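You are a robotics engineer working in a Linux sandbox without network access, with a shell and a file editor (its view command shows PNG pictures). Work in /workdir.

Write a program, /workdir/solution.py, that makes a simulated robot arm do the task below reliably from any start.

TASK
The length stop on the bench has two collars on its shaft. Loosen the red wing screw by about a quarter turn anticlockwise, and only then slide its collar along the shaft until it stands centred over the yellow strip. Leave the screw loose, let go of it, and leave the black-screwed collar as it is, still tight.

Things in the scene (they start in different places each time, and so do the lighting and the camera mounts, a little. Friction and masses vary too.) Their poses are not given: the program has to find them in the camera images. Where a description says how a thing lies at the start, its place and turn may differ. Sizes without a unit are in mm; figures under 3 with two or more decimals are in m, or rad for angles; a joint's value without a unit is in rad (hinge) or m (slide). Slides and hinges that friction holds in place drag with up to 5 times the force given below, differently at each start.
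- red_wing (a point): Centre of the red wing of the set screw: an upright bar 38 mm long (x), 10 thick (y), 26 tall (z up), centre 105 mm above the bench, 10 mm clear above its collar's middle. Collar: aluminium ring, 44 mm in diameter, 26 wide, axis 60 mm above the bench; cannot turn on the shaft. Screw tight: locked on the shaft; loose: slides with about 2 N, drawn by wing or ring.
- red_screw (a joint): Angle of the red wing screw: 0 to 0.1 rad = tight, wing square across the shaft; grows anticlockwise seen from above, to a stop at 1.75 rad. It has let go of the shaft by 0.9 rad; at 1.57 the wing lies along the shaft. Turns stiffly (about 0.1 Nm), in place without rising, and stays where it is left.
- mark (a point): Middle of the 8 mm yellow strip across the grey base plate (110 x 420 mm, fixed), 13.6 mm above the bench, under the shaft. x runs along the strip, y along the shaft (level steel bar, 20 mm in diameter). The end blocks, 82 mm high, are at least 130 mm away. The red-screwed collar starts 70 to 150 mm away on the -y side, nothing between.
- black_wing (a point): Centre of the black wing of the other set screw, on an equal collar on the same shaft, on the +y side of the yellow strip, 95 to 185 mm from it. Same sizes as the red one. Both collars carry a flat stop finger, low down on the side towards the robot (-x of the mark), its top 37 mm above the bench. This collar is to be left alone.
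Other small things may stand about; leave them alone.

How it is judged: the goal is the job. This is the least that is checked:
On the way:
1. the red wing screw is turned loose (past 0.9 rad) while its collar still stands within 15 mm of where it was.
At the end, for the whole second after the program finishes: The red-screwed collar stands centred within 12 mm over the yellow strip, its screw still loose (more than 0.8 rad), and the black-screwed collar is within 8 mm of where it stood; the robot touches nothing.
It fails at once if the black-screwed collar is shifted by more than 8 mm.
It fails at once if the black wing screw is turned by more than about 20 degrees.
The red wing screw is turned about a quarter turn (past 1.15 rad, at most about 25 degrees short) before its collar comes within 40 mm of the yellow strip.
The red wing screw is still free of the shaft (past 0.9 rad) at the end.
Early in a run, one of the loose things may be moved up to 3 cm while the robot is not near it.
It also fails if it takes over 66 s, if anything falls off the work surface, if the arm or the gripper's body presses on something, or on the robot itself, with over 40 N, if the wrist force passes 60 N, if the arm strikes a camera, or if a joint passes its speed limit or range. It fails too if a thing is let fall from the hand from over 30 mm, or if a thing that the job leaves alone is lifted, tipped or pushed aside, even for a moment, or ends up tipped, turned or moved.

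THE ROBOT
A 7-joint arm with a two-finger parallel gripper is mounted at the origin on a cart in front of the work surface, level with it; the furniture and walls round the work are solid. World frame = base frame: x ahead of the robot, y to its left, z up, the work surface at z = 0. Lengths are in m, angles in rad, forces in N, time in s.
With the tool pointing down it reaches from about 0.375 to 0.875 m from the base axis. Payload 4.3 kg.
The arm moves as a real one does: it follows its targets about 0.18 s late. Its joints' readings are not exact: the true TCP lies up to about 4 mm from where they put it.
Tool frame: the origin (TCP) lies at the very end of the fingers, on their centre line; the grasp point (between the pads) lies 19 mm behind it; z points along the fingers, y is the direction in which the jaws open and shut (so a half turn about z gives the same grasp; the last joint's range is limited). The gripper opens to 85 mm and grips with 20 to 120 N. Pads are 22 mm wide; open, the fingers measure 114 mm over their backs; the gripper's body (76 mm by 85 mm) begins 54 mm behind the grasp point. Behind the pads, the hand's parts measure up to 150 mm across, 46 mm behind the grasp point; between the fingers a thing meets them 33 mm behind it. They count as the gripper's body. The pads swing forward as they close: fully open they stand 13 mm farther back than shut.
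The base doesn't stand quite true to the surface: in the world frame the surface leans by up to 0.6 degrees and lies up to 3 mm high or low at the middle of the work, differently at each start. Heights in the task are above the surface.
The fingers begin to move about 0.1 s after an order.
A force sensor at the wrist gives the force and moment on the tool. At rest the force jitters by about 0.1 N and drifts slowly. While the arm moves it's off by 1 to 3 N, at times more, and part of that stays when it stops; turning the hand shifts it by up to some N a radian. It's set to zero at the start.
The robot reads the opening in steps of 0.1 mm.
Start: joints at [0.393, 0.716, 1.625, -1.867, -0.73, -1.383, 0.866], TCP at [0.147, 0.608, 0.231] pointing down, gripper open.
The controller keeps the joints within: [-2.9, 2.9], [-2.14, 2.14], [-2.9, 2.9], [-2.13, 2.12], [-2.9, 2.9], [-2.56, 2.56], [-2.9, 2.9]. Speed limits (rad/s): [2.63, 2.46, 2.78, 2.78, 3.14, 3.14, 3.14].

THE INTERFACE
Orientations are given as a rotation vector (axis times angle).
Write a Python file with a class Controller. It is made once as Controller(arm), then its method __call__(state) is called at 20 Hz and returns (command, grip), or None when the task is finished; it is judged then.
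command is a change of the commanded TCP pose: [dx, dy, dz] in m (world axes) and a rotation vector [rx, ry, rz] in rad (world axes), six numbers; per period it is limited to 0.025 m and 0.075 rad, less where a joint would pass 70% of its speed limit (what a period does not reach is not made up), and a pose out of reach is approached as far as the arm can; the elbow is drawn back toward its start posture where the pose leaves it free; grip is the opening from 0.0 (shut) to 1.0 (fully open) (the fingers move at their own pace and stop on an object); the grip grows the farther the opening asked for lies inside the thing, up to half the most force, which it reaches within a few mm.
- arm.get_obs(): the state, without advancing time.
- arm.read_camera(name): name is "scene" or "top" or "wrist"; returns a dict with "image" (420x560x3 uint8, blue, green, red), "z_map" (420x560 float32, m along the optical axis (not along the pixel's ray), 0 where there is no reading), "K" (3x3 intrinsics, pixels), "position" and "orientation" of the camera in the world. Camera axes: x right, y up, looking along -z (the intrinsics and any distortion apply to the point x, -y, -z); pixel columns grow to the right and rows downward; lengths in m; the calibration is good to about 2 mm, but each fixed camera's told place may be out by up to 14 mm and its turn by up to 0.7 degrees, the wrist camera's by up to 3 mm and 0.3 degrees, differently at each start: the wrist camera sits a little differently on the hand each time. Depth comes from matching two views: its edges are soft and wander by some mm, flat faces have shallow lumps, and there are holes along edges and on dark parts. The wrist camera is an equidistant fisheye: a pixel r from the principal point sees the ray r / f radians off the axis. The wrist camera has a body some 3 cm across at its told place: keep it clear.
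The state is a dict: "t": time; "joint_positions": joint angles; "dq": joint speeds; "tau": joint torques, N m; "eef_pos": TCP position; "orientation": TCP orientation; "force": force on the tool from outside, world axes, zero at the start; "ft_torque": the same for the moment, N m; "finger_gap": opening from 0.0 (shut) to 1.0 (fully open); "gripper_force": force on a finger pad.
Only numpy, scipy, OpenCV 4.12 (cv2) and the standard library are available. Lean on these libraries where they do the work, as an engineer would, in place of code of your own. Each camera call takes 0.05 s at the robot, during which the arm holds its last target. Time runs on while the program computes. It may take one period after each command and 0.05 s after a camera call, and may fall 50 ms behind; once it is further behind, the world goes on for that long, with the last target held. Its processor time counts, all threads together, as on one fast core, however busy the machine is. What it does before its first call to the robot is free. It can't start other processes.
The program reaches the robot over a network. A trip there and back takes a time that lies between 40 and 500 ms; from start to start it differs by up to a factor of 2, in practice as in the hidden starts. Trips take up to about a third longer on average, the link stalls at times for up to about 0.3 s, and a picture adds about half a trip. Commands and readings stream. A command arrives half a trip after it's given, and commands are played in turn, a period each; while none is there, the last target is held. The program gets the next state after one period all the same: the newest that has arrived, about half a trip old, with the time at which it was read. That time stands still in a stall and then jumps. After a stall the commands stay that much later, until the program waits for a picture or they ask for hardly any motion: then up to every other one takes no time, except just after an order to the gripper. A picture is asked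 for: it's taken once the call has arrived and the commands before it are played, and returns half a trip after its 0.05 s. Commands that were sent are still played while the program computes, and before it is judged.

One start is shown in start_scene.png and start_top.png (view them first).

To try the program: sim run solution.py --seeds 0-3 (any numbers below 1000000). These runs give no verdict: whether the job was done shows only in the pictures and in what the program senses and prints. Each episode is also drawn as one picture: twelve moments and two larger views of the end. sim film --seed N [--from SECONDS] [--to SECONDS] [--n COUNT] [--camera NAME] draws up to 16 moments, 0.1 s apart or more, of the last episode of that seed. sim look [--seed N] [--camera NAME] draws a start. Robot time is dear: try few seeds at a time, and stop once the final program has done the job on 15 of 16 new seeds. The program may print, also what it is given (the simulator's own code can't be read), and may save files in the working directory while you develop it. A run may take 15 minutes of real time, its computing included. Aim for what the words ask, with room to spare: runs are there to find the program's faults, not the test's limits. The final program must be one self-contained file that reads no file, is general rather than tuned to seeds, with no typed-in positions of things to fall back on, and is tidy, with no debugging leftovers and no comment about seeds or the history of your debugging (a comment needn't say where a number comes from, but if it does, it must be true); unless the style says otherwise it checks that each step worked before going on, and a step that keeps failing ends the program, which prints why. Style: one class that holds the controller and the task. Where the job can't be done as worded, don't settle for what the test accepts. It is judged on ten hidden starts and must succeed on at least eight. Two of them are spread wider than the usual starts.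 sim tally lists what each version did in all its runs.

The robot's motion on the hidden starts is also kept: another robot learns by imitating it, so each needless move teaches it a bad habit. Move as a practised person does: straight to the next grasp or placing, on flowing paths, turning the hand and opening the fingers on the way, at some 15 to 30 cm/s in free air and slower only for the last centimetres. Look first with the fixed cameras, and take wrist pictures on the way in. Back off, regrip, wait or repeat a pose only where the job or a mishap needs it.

View /workdir/start_scene.png

View /workdir/start_top.png

```bash
cd /workdir; ls -la; sim --help; sim run --help; nproc; python3 -c "import scipy,cv2,matplotlib;print(scipy.__version__)"
```

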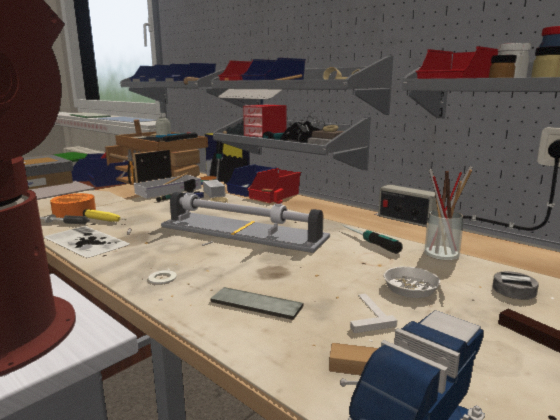

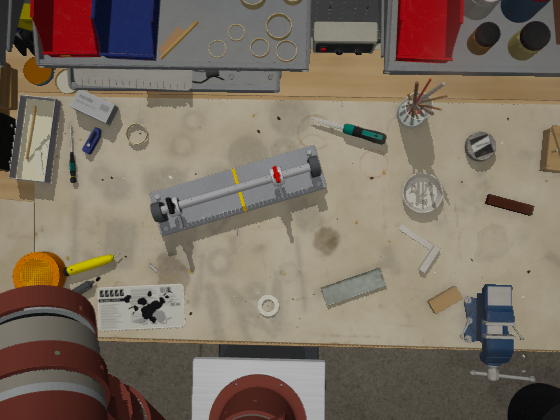

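```text
total 668
drwxr-xr-x  3 agent agent   4096 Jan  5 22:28 .
drwxr-xr-x 23 root  root    4096 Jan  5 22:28 ..
drwxr-xr-x  2 agent agent   4096 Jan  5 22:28 pics
-rw-r--r--  1 agent agent 381848 Jan  1  1970 start_scene.png
-rw-r--r--  1 agent agent 284964 Jan  1  1970 start_top.png
usage: sim [-h] {run,look,film,tally} ...

positional arguments:
  {run,look,film,tally}

options:
  -h, --help            show this help message and exit
usage: sim run [-h] [--seeds SEEDS] [--film] program

positional arguments:
  program

options:
  -h, --help     show this help message and exit
  --seeds SEEDS
  --film
4
Traceback (most recent call last):
  File "<string>", line 1, in <module>
    import scipy,cv2,matplotlib;print(scipy.__version__)
    ^^^^^^^^^^^^^^^^^^^^^^^^^^^
ModuleNotFoundError: No module named 'matplotlib'
```

```bash
cd /workdir; mkdir -p data; cat > cap.py <<'E'
import numpy as np, pickle, time, os
class Controller:
    def __init__(s, arm):
        s.arm=arm
    def __call__(s, st):
        print(st)
        d={}
        for n in ("top","scene","wrist"):
            d[n]=s.arm.read_camera(n); print(n, s.arm.get_obs()["t"], {k:v for k,v in d[n].items() if k not in("image","z_map")})
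        d["st"]=st
        pickle.dump(d,open("data/cap_%d.pkl"%(abs(d["top"]["position"][0])*1e7%100000),"wb"))
        return None
E
sim run cap.py --seeds 0-5; ls data pics; sim look --help; sim film --help
```

```text
seed 0: ran (3.03 s)
  peaks (forces smoothed over 0.04 s; joint_speed as a share of its limit): {'wrist_N': 0.07, 'joint_speed': 0.0}
  printed:
    {'t': 0.0, 'joint_positions': array([ 0.39260183,  0.7162144 ,  1.62431794, -1.86708091, -0.72986132,
           -1.38330175,  0.86590276]), 'dq': array([-1.45529275e-03, -6.18805700e-04, -1.20745380e-03, -4.26984066e-04,
            8.89674334e-04,  2.49711871e-03,  9.19883333e-05]), 'tau': array([-3.43684271e-01, -8.72351783e+01,  2.62874070e+01,  2.37366644e+01,
           -1.66928397e+00, -4.05161917e-02,  6.11889733e-03]), 'eef_pos': array([0.14659537, 0.60734428, 0.23090853]), 'orientation': array([ 2.46810825e+00,  1.94336715e+00, -1.15985820e-03]), 'force': array([0., 0., 0.]), 'ft_torque': array([-0.00135259, -0.0008749 , -0.00203451]), 'gripper_force': 0.0, 'finger_gap': 0.9993208430913348}
    top 0.3833 {'K': array([[588.40216797,   0.        , 279.3648113 ],
           [  0.        , 588.40216797, 198.53388401],
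           [  0.        ,   0.        ,   1.        ]]), 'position': array([ 0.46889686, -0.04074068,  1.41277327]), 'orientation': array([ 0.06194752, -0.05494799, -1.57318054])}
    scene 1.0 {'K': array([[427.12822922,   0.        , 280.35715631],
           [  0.        , 427.12822922, 205.41591907],
           [  0.        ,   0.        ,   1.        ]]), 'position': array([-0.09419394, -0.70373988,  0.3267909 ]), 'orientation': array([ 1.26702399, -0.49489099, -0.70243562])}
    wrist 1.5167 {'K': array([[325.1922621 ,   0.        , 279.25607582],
           [  0.        , 325.1922621 , 211.22224566],
           [  0.        ,   0.        ,   1.        ]]), 'position': array([0.17587171, 0.67179657, 0.3734548 ]), 'orientation': array([-0.27603973,  0.03291252, -0.23408524])}
seed 1: ran (2.56 s)
  peaks (forces smoothed over 0.04 s; joint_speed as a share of its limit): {'wrist_N': 0.05, 'joint_speed': 0.0}
  printed:
    {'t': 0.0, 'joint_positions': array([ 0.39260796,  0.71620905,  1.62431775, -1.86708537, -0.72986007,
           -1.38329709,  0.86589919]), 'dq': array([-1.27036741e-03, -5.73538115e-05,  1.58951862e-03,  1.20592268e-03,
            1.66496205e-03,  1.72217691e-03,  4.28493397e-04]), 'tau': array([-8.48008297e-01, -1.13541222e+02,  2.60441952e+01,  2.39670658e+01,
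           -1.69892931e+00, -3.74456186e-02,  6.08806825e-03]), 'eef_pos': array([0.14659065, 0.60734469, 0.23090905]), 'orientation': array([ 2.46809623e+00,  1.94338215e+00, -1.15452098e-03]), 'force': array([0., 0., 0.]), 'ft_torque': array([ 0.00200767, -0.00459346,  0.00135902]), 'gripper_force': 0.0, 'finger_gap': 0.9993208430913348}
    top 0.2833 {'K': array([[588.40216797,   0.        , 279.3648113 ],
           [  0.        , 588.40216797, 198.53388401],
           [  0.        ,   0.        ,   1.        ]]), 'position': array([ 0.47012071, -0.03978193,  1.39976933]), 'orientation': array([ 0.03226045, -0.03453108, -1.58951589])}
    scene 0.6917 {'K': array([[427.12822922,   0.        , 280.35715631],
           [  0.        , 427.12822922, 205.41591907],
           [  0.        ,   0.        ,   1.        ]]), 'position': array([-0.07192634, -0.68101193,  0.328036  ]), 'orientation': array([ 1.24390439, -0.5119994 , -0.68159315])}
    wrist 1.0917 {'K': array([[325.1922621 ,   0.        , 279.25607582],
           [  0.        , 325.1922621 , 211.22224566],
           [  0.        ,   0.        ,   1.        ]]), 'position': array([0.17586043, 0.67179393, 0.37378365]), 'orientation': array([-0.27565363,  0.03222378, -0.23417099])}
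seed 2: ran (3.54 s)
  peaks (forces smoothed over 0.04 s; joint_speed as a share of its limit): {'wrist_N': 0.04, 'joint_speed': 0.0}
  printed:
    {'t': 0.0, 'joint_positions': array([ 0.3926048 ,  0.71621744,  1.62431571, -1.8670804 , -0.72986282,
           -1.38329566,  0.86590043]), 'dq': array([ 0.00084277,  0.00046187,  0.00073773, -0.00123129,  0.00063565,
            0.00010771,  0.00016483]), 'tau': array([-2.73783469e-01, -8.74212033e+01,  2.63418145e+01,  2.91523398e+01,
           -1.65889208e+00, -3.79873142e-02, -1.05846643e-03]), 'eef_pos': array([0.14659326, 0.60734645, 0.23090708]), 'orientation': array([ 2.46810937e+00,  1.94337514e+00, -1.16226923e-03]), 'force': array([0., 0., 0.]), 'ft_torque': array([ 0.00050563,  0.00263788, -0.00143669]), 'gripper_force': 0.0, 'finger_gap': 0.9993208430913348}
    top 0.5083 {'K': array([[588.40216797,   0.        , 279.3648113 ],
           [  0.        , 588.40216797, 198.53388401],
           [  0.        ,   0.        ,   1.        ]]), 'position': array([ 0.44929209, -0.06186584,  1.43616026]), 'orientation': array([ 0.07130776, -0.05084795, -1.60107761])}
    scene 1.2667 {'K': array([[427.12822922,   0.        , 280.35715631],
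           [  0.        , 427.12822922, 205.41591907],
           [  0.        ,   0.        ,   1.        ]]), 'position': array([-0.10205271, -0.69802002,  0.32205831]), 'orientation': array([ 1.24738196, -0.51824464, -0.675385  ])}
    wrist 2.0 {'K': array([[325.1922621 ,   0.        , 279.25607582],
           [  0.        , 325.1922621 , 211.22224566],
           [  0.        ,   0.        ,   1.        ]]), 'position': array([0.17587245, 0.67179997, 0.37344774]), 'orientation': array([-0.27604024,  0.03291358, -0.23408707])}
seed 3: ran (3.22 s)
  peaks (forces smoothed over 0.04 s; joint_speed as a share of its limit): {'wrist_N': 0.03, 'joint_speed': 0.0}
  printed:
    {'t': 0.0, 'joint_positions': array([ 0.39259303,  0.71621935,  1.62431151, -1.86708028, -0.72985885,
           -1.38329928,  0.86590098]), 'dq': array([ 1.04790496e-04,  7.66777616e-04, -2.73901938e-04, -7.32348332e-04,
           -6.44202282e-05, -8.02844215e-04, -4.25998633e-05]), 'tau': array([ 7.55630879e-01, -1.15487556e+02,  2.66254650e+01,  2.90938377e+01,
           -1.64698013e+00, -7.11872129e-03,  7.40419724e-03]), 'eef_pos': array([0.14660157, 0.60734174, 0.23090506]), 'orientation': array([ 2.46812087e+00,  1.94335161e+00, -1.17264497e-03]), 'force': array([0., 0., 0.]), 'ft_torque': array([-0.00133619, -0.00185755, -0.00284052]), 'gripper_force': 0.0, 'finger_gap': 0.9993208430913348}
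    top 0.4583 {'K': array([[588.40216797,   0.        , 279.3648113 ],
           [  0.        , 588.40216797, 198.53388401],
           [  0.        ,   0.        ,   1.        ]]), 'position': array([ 0.45195715, -0.05593957,  1.42690549]), 'orientation': array([ 0.05468318, -0.05255507, -1.58237814])}
    scene 1.0833 {'K': array([[427.12822922,   0.        , 280.35715631],
           [  0.        , 427.12822922, 205.41591907],
           [  0.        ,   0.        ,   1.        ]]), 'position': array([-0.0925692 , -0.68322408,  0.32255513]), 'orientation': array([ 1.24485425, -0.53200696, -0.624829  ])}
    wrist 1.6667 {'K': array([[325.1922621 ,   0.        , 279.25607582],
           [  0.        , 325.1922621 , 211.22224566],
           [  0.        ,   0.        ,   1.        ]]), 'position': array([0.17587405, 0.67179274, 0.37378519]), 'orientation': array([-0.27565332,  0.03222343, -0.23419286])}
seed 4: ran (3.43 s)
  peaks (forces smoothed over 0.04 s; joint_speed as a share of its limit): {'wrist_N': 0.03, 'joint_speed': 0.0}
  printed:
    {'t': 0.0, 'joint_positions': array([ 0.39260543,  0.71620988,  1.62431759, -1.86708255, -0.72985955,
           -1.38329849,  0.86589729]), 'dq': array([-0.00041315, -0.00061894, -0.00072046,  0.00086159,  0.00052496,
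           -0.00047653, -0.00022624]), 'tau': array([-5.43322783e-01, -1.13738646e+02,  2.06039208e+01,  2.39486259e+01,
           -1.70203638e+00, -2.03815209e-02, -2.67818140e-03]), 'eef_pos': array([0.14659253, 0.60734486, 0.2309095 ]), 'orientation': array([ 2.46809949e+00,  1.94337934e+00, -1.15604415e-03]), 'force': array([0., 0., 0.]), 'ft_torque': array([ 0.00527602, -0.00378946,  0.00566585]), 'gripper_force': 0.0, 'finger_gap': 0.9993208430913348}
    top 0.4833 {'K': array([[588.40216797,   0.        , 279.3648113 ],
           [  0.        , 588.40216797, 198.53388401],
           [  0.        ,   0.        ,   1.        ]]), 'position': array([ 0.47054931, -0.04104449,  1.39575128]), 'orientation': array([ 0.04961   , -0.06262486, -1.60791557])}
    scene 1.1083 {'K': array([[427.12822922,   0.        , 280.35715631],
           [  0.        , 427.12822922, 205.41591907],
           [  0.        ,   0.        ,   1.        ]]), 'position': array([-0.08159078, -0.6732685 ,  0.35926277]), 'orientation': array([ 1.20423858, -0.50701663, -0.68505718])}
    wrist 1.8583 {'K': array([[325.1922621 ,   0.        , 279.25607582],
           [  0.        , 325.1922621 , 211.22224566],
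           [  0.        ,   0.        ,   1.        ]]), 'position': array([0.17586313, 0.67179191, 0.37378478]), 'orientation': array([-0.27565249,  0.0322211 , -0.23417514])}
seed 5: ran (3.58 s)
  peaks (forces smoothed over 0.04 s; joint_speed as a share of its limit): {'wrist_N': 0.05, 'joint_speed': 0.0}
  printed:
    {'t': 0.0, 'joint_positions': array([ 0.39260583,  0.71621347,  1.62431573, -1.8670833 , -0.72986035,
           -1.38329989,  0.86589664]), 'dq': array([-6.27010960e-04, -1.31059860e-03,  2.75732036e-04, -2.82693341e-05,
            9.16499962e-04, -1.46379903e-03, -7.96809359e-04]), 'tau': array([-5.03050397e-01, -1.14722668e+02,  2.62766336e+01,  2.36729600e+01,
           -1.66464605e+00, -4.86411028e-02,  8.91109695e-03]), 'eef_pos': array([0.1465931 , 0.60734377, 0.23090753]), 'orientation': array([ 2.46809750e+00,  1.94337834e+00, -1.16102014e-03]), 'force': array([0., 0., 0.]), 'ft_torque': array([-0.00044588,  0.00119349,  0.00191318]), 'gripper_force': 0.0, 'finger_gap': 0.9993208430913348}
    top 0.5583 {'K': array([[588.40216797,   0.        , 279.3648113 ],
           [  0.        , 588.40216797, 198.53388401],
           [  0.        ,   0.        ,   1.        ]]), 'position': array([ 0.43956154, -0.05700623,  1.42378575]), 'orientation': array([ 0.07056002, -0.06228716, -1.59526648])}
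    scene 1.325 {'K': array([[427.12822922,   0.        , 280.35715631],
           [  0.        , 427.12822922, 205.41591907],
           [  0.        ,   0.        ,   1.        ]]), 'position': array([-0.08347258, -0.67196301,  0.31948706]), 'orientation': array([ 1.27430854, -0.5252643 , -0.69138484])}
    wrist 2.05 {'K': array([[325.1922621 ,   0.        , 279.25607582],
           [  0.        , 325.1922621 , 211.22224566],
           [  0.        ,   0.        ,   1.        ]]), 'position': array([0.17586363, 0.67179811, 0.37378059]), 'orientation': array([-0.27565343,  0.03222828, -0.23417701])}
6 run
data:
cap_1207.pkl
cap_19571.pkl
cap_5493.pkl
cap_88968.pkl
cap_92920.pkl
cap_95615.pkl

pics:
usage: sim look [-h] [--seed SEED] [--camera CAMERA]

options:
  -h, --help       show this help message and exit
  --seed SEED
  --camera CAMERA
usage: sim film [-h] [--seed SEED] [--from START] [--to STOP] [--n N]
                [--camera CAMERA]

options:
  -h, --help       show this help message and exit
  --seed SEED
  --from START
  --to STOP
  --n N
  --camera CAMERA
```

```bash
cd /workdir; cat > v.py <<'E'
import pickle,glob,cv2,numpy as np
from scipy.spatial.transform import Rotation as R
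D=[pickle.load(open(f,'rb')) for f in sorted(glob.glob('data/cap*'))]
cv2.imwrite('a.png',np.vstack([np.hstack([d['top']['image'] for d in D[i:i+3]]) for i in (0,3)]))
cv2.imwrite('b.png',np.vstack([np.hstack([d[n]['image'] for d in D[:3]]) for n in ('scene','wrist')]))
d=D[3]
z=d['top']['z_map']
a=cv2.applyColorMap(np.clip((1.45-z)/0.2*255,0,255).astype(np.uint8),cv2.COLORMAP_JET)
cv2.imwrite('c.png',cv2.resize(np.hstack([d['top']['image'][110:270,130:350],a[110:270,130:350]]),None,fx=4,fy=4,interpolation=0))
for d in D:
    Rt=R.from_rotvec(d['st']['orientation']);w=d['wrist']
    print(Rt.inv().apply(w['position']-d['st']['eef_pos']),(Rt.inv()*R.from_rotvec(w['orientation'])).as_matrix().round(3))
print(Rt.as_matrix())
E
python3 v.py
```

View /workdir/a.png

View /workdir/b.png

View /workdir/c.png

```text
[ 0.06941503  0.01329496 -0.14292786] [[ 0.001  0.962  0.273]
 [ 1.    -0.001 -0.001]
 [-0.001  0.273 -0.962]]
[ 0.06941645  0.01329437 -0.1429341 ] [[ 0.001  0.962  0.273]
 [ 1.    -0.001 -0.001]
 [-0.001  0.273 -0.962]]
[ 0.06941309  0.0132959  -0.14292857] [[ 0.001  0.962  0.273]
 [ 1.    -0.001 -0.001]
 [-0.001  0.273 -0.962]]
[ 0.06941956  0.01329955 -0.14259974] [[ 0.001  0.962  0.273]
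 [ 1.    -0.001 -0.   ]
 [-0.     0.273 -0.962]]
[ 0.06942173  0.0133015  -0.14259404] [[ 0.001  0.962  0.273]
 [ 1.    -0.001 -0.   ]
 [-0.     0.273 -0.962]]
[ 0.06941961  0.01329411 -0.14292663] [[ 0.001  0.962  0.273]
 [ 1.    -0.001 -0.001]
 [-0.001  0.273 -0.962]]
[[ 2.34569481e-01  9.72099254e-01 -4.45031020e-04]
 [ 9.72099092e-01 -2.34569730e-01 -6.29656084e-04]
 [-7.16479016e-04 -2.84916150e-04 -9.99999703e-01]]
```

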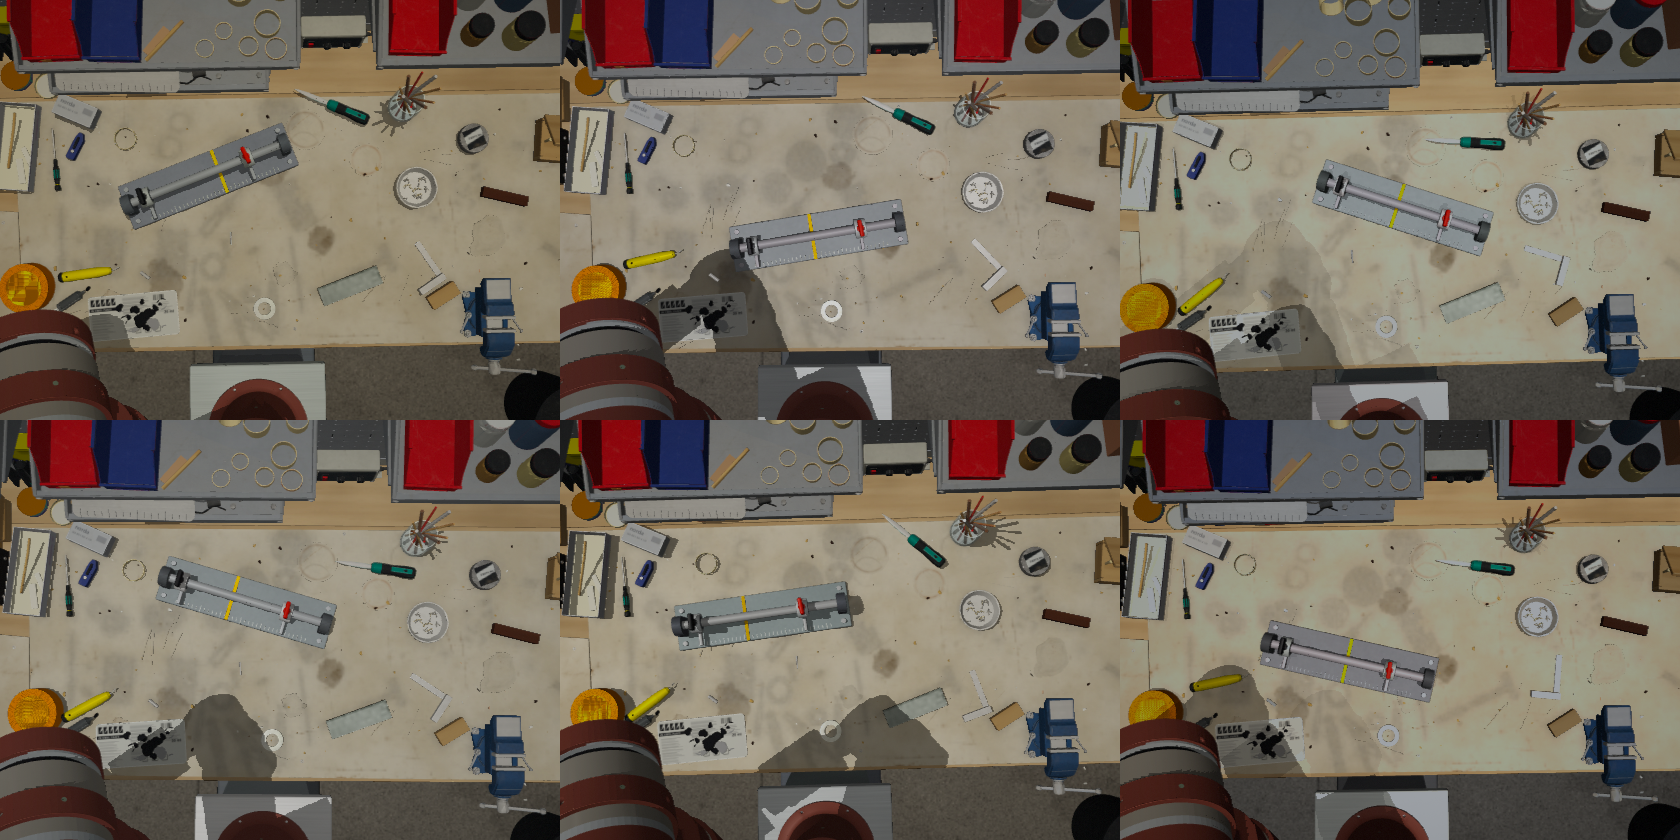

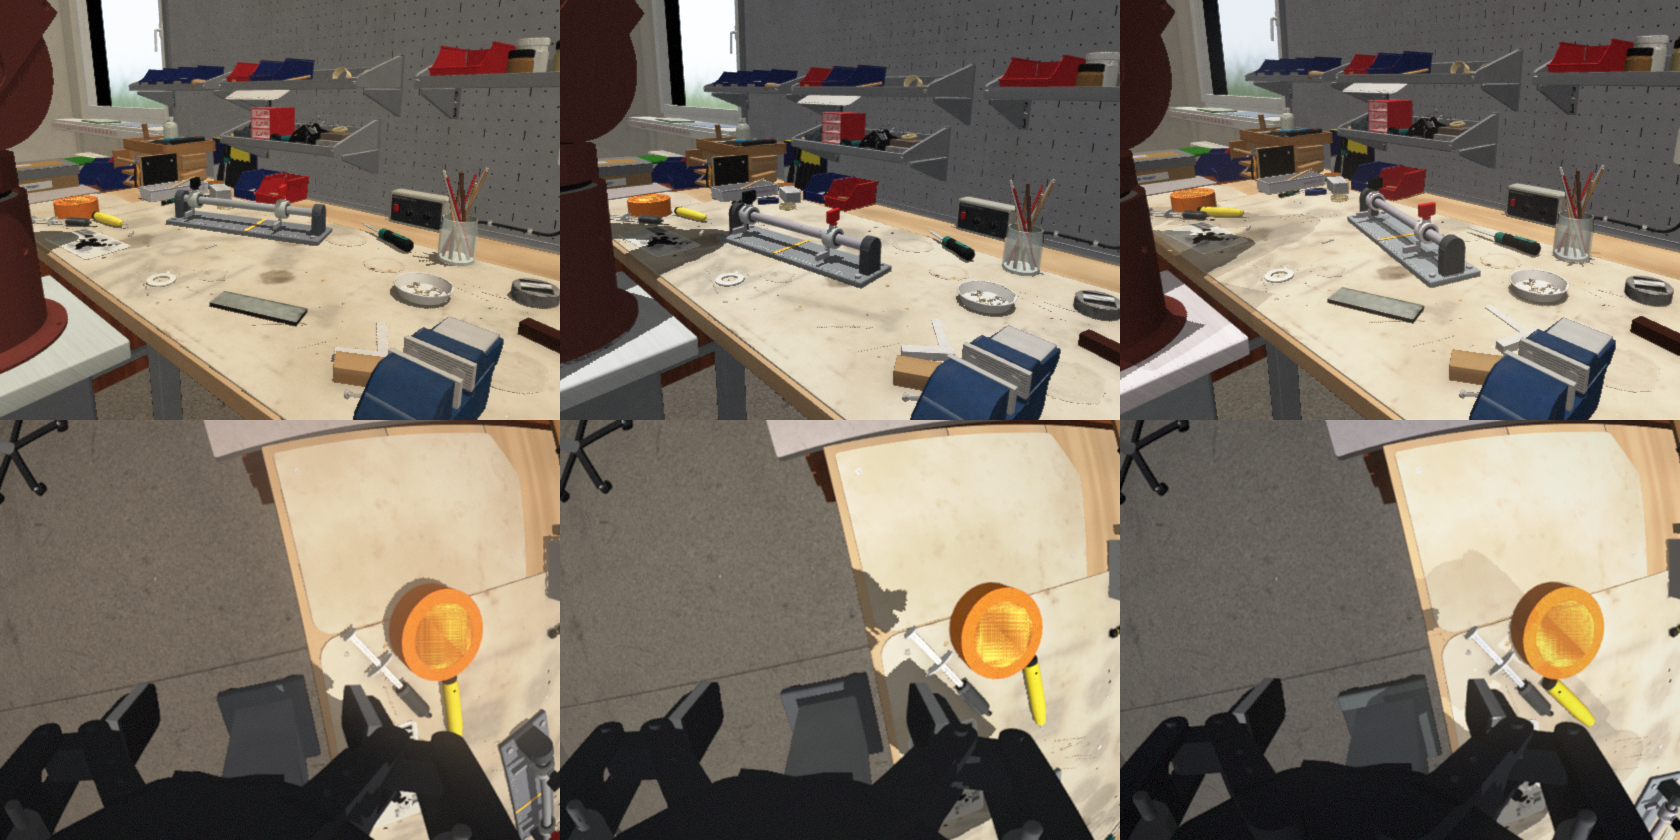

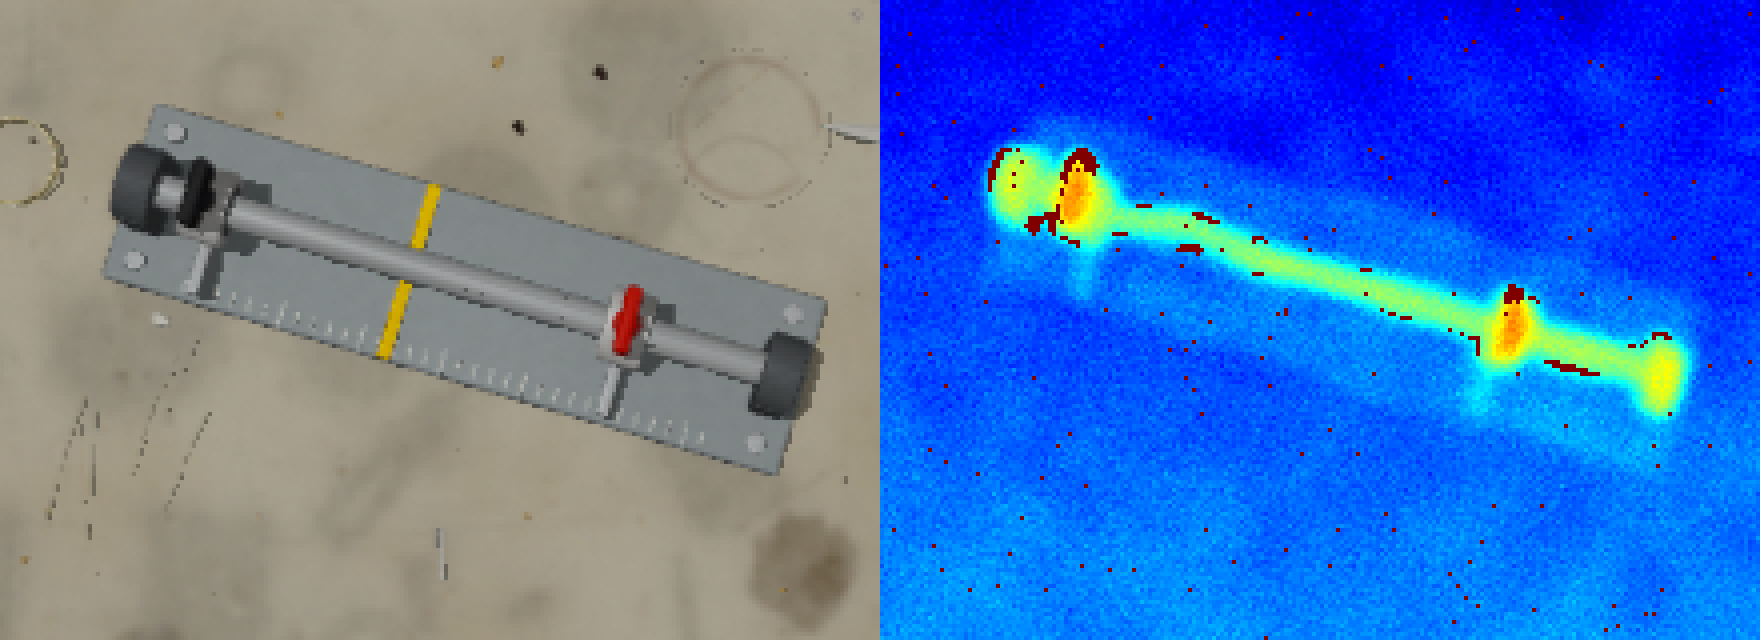

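```bash
cd /workdir; cat > v2.py <<'E'
import pickle,glob,cv2,numpy as np
from scipy.spatial.transform import Rotation as R
np.set_printoptions(precision=4,suppress=True)
for f in sorted(glob.glob('data/cap*')):
    d=pickle.load(open(f,'rb'))['top'];K=d['K']
    v,u=np.mgrid[:420,:560]
    r=np.dstack([(u-K[0,2])/K[0,0],-(v-K[1,2])/K[1,1],-np.ones(u.shape)])
    P=d['position']+(r*d['z_map'][...,None])@R.from_rotvec(d['orientation']).as_matrix().T
    h=cv2.cvtColor(d['image'],cv2.COLOR_BGR2HSV)
    ok=d['z_map']>0
    b=P[ok&(P[...,0]>.3)&(P[...,0]<.75)&(abs(P[...,1])<.4)&(abs(P[...,2])<.03)]
    print(f,np.percentile(b[:,2],[10,50,90]))
    for n,m in (('red',((h[...,0]<8)|(h[...,0]>172))&(h[...,1]>140)&(h[...,2]>50)),('yel',(h[...,0]>19)&(h[...,0]<35)&(h[...,1]>130)&(h[...,2]>60))):
        N,L=cv2.connectedComponents(m.astype(np.uint8))
        for i in range(1,N):
            k=(L==i)&ok
            if k.sum()<8: continue
            c=np.median(P[k],0)
            if c[2]<.2 and c[0]>.2: print('  ',n,k.sum(),c,np.median(h[k],0))
E
python3 v2.py
```

```text
data/cap_1207.pkl [-0.0068 -0.0005  0.0086]
   red 20 [ 0.8896 -0.1216  0.0352] [179.  226.5  68. ]
   red 34 [ 0.7679 -0.3447  0.0852] [  3.  192.5  86.5]
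   red 10 [ 0.7366 -0.3266  0.0664] [  4. 186.  69.]
   red 70 [0.6232 0.0319 0.0944] [  2. 255. 164.]
   yel 82 [0.9225 0.5403 0.1684] [ 27.  255.  114.5]
   yel 42 [0.9049 0.5546 0.1306] [ 27. 255.  64.]
   yel 58 [0.6307 0.1125 0.0115] [ 26. 255. 183.]
   yel 77 [0.5703 0.09   0.0111] [ 26. 255. 180.]
   yel 492 [0.3626 0.4147 0.0205] [ 27. 255. 166.]
   yel 302 [0.3473 0.5376 0.0495] [ 22. 255. 163.]
   yel 9 [0.3481 0.1865 0.0022] [ 20. 150. 147.]
   yel 105 [0.3147 0.5682 0.0533] [ 25. 255. 171.]
data/cap_19571.pkl [-0.0031  0.0028  0.0117]
   red 22 [ 0.9002 -0.1511  0.0444] [179.  210.   80.5]
   red 20 [ 0.7713 -0.3692  0.1054] [  2.  182.  103.5]
   red 72 [ 0.4754 -0.1002  0.1029] [  1. 219. 165.]
   yel 205 [0.9177 0.5185 0.1706] [ 28. 255. 116.]
   yel 62 [0.4927 0.0166 0.0164] [ 24. 255. 199.]
   yel 62 [0.4281 0.0078 0.0107] [ 24.  255.  199.5]
   yel 456 [0.4094 0.401  0.0149] [ 27. 255. 169.]
   yel 30 [0.3767 0.5102 0.0465] [ 21. 255. 169.]
   yel 385 [0.3442 0.5055 0.0484] [ 22. 255. 174.]
data/cap_5493.pkl [-0.016  -0.0102 -0.0011]
   red 10 [ 0.8881 -0.1385  0.0355] [178.  239.5 117. ]
   red 21 [ 0.7621 -0.3581  0.0877] [  3. 198.  94.]
   red 8 [ 0.7358 -0.3448  0.043 ] [  3.5 194.5  68.5]
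   red 75 [ 0.5157 -0.1538  0.0922] [  2. 234. 163.]
   yel 103 [0.9304 0.5278 0.1547] [ 29. 255. 103.]
   yel 9 [0.6953 0.5754 0.0014] [ 20. 132. 155.]
   yel 57 [ 0.5849 -0.0592  0.0051] [ 30. 255. 163.]
   yel 63 [ 0.5235 -0.0375  0.0055] [ 31. 255. 165.]
   yel 494 [0.3601 0.4167 0.0077] [ 28. 255. 157.]
   yel 1533 [0.346  0.5391 0.0362] [ 21. 255. 150.]
   yel 8 [ 0.3794  0.4833 -0.0147] [ 20. 146. 151.]
data/cap_88968.pkl [0.003  0.0087 0.0163]
   red 13 [ 0.911  -0.1426  0.0351] [179. 213. 103.]
   red 23 [ 0.7767 -0.3608  0.1064] [  2. 184. 112.]
   red 10 [ 0.7518 -0.3489  0.0612] [  2.5 182.  109.5]
   red 67 [ 0.5825 -0.0499  0.1049] [  2. 235. 160.]
   yel 194 [0.9277 0.5185 0.1797] [ 28. 255.  80.]
   yel 55 [0.6569 0.0686 0.0169] [ 25. 255. 210.]
   yel 66 [0.5946 0.0871 0.0197] [ 25.  255.  203.5]
   yel 497 [0.3691 0.4164 0.0296] [ 27. 255. 169.]
   yel 40 [0.3891 0.5385 0.0576] [ 20.  255.  175.5]
   yel 23 [0.3709 0.5428 0.0615] [ 21. 255. 172.]
   yel 274 [0.3485 0.537  0.0589] [ 20. 255. 180.]
data/cap_92920.pkl [0.0019 0.008  0.0166]
   red 10 [ 0.9131 -0.1378  0.0444] [179.  232.  127.5]
   red 18 [ 0.7827 -0.3567  0.1078] [  3.  196.5 100. ]
   red 69 [0.5847 0.0398 0.1126] [  2. 222. 156.]
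   yel 127 [0.9359 0.5203 0.1943] [ 28. 255. 124.]
   yel 54 [0.6019 0.1859 0.0266] [ 24. 255. 181.]
   yel 69 [0.538  0.1778 0.0276] [ 24. 255. 176.]
   yel 469 [0.3697 0.4181 0.0287] [ 27. 255. 166.]
   yel 35 [0.3902 0.5216 0.0568] [ 21. 255. 174.]
   yel 294 [0.357  0.5328 0.0597] [ 22. 255. 169.]
data/cap_95615.pkl [-0.0109 -0.0049  0.0042]
   red 15 [ 0.9033 -0.1443  0.0177] [178. 222.  81.]
   red 19 [ 0.7683 -0.3609  0.0874] [  3. 202.  89.]
   red 76 [ 0.4374 -0.0251  0.0952] [  2. 221. 159.]
   yel 94 [0.9334 0.5178 0.1692] [ 29. 255. 101.]
   yel 62 [0.4925 0.0707 0.0067] [ 31.  255.  160.5]
   yel 61 [0.4294 0.0863 0.0124] [ 31. 255. 160.]
   yel 459 [0.4183 0.3908 0.0149] [ 26. 255. 113.]
   yel 863 [0.3688 0.536  0.0446] [ 21. 255. 149.]
```

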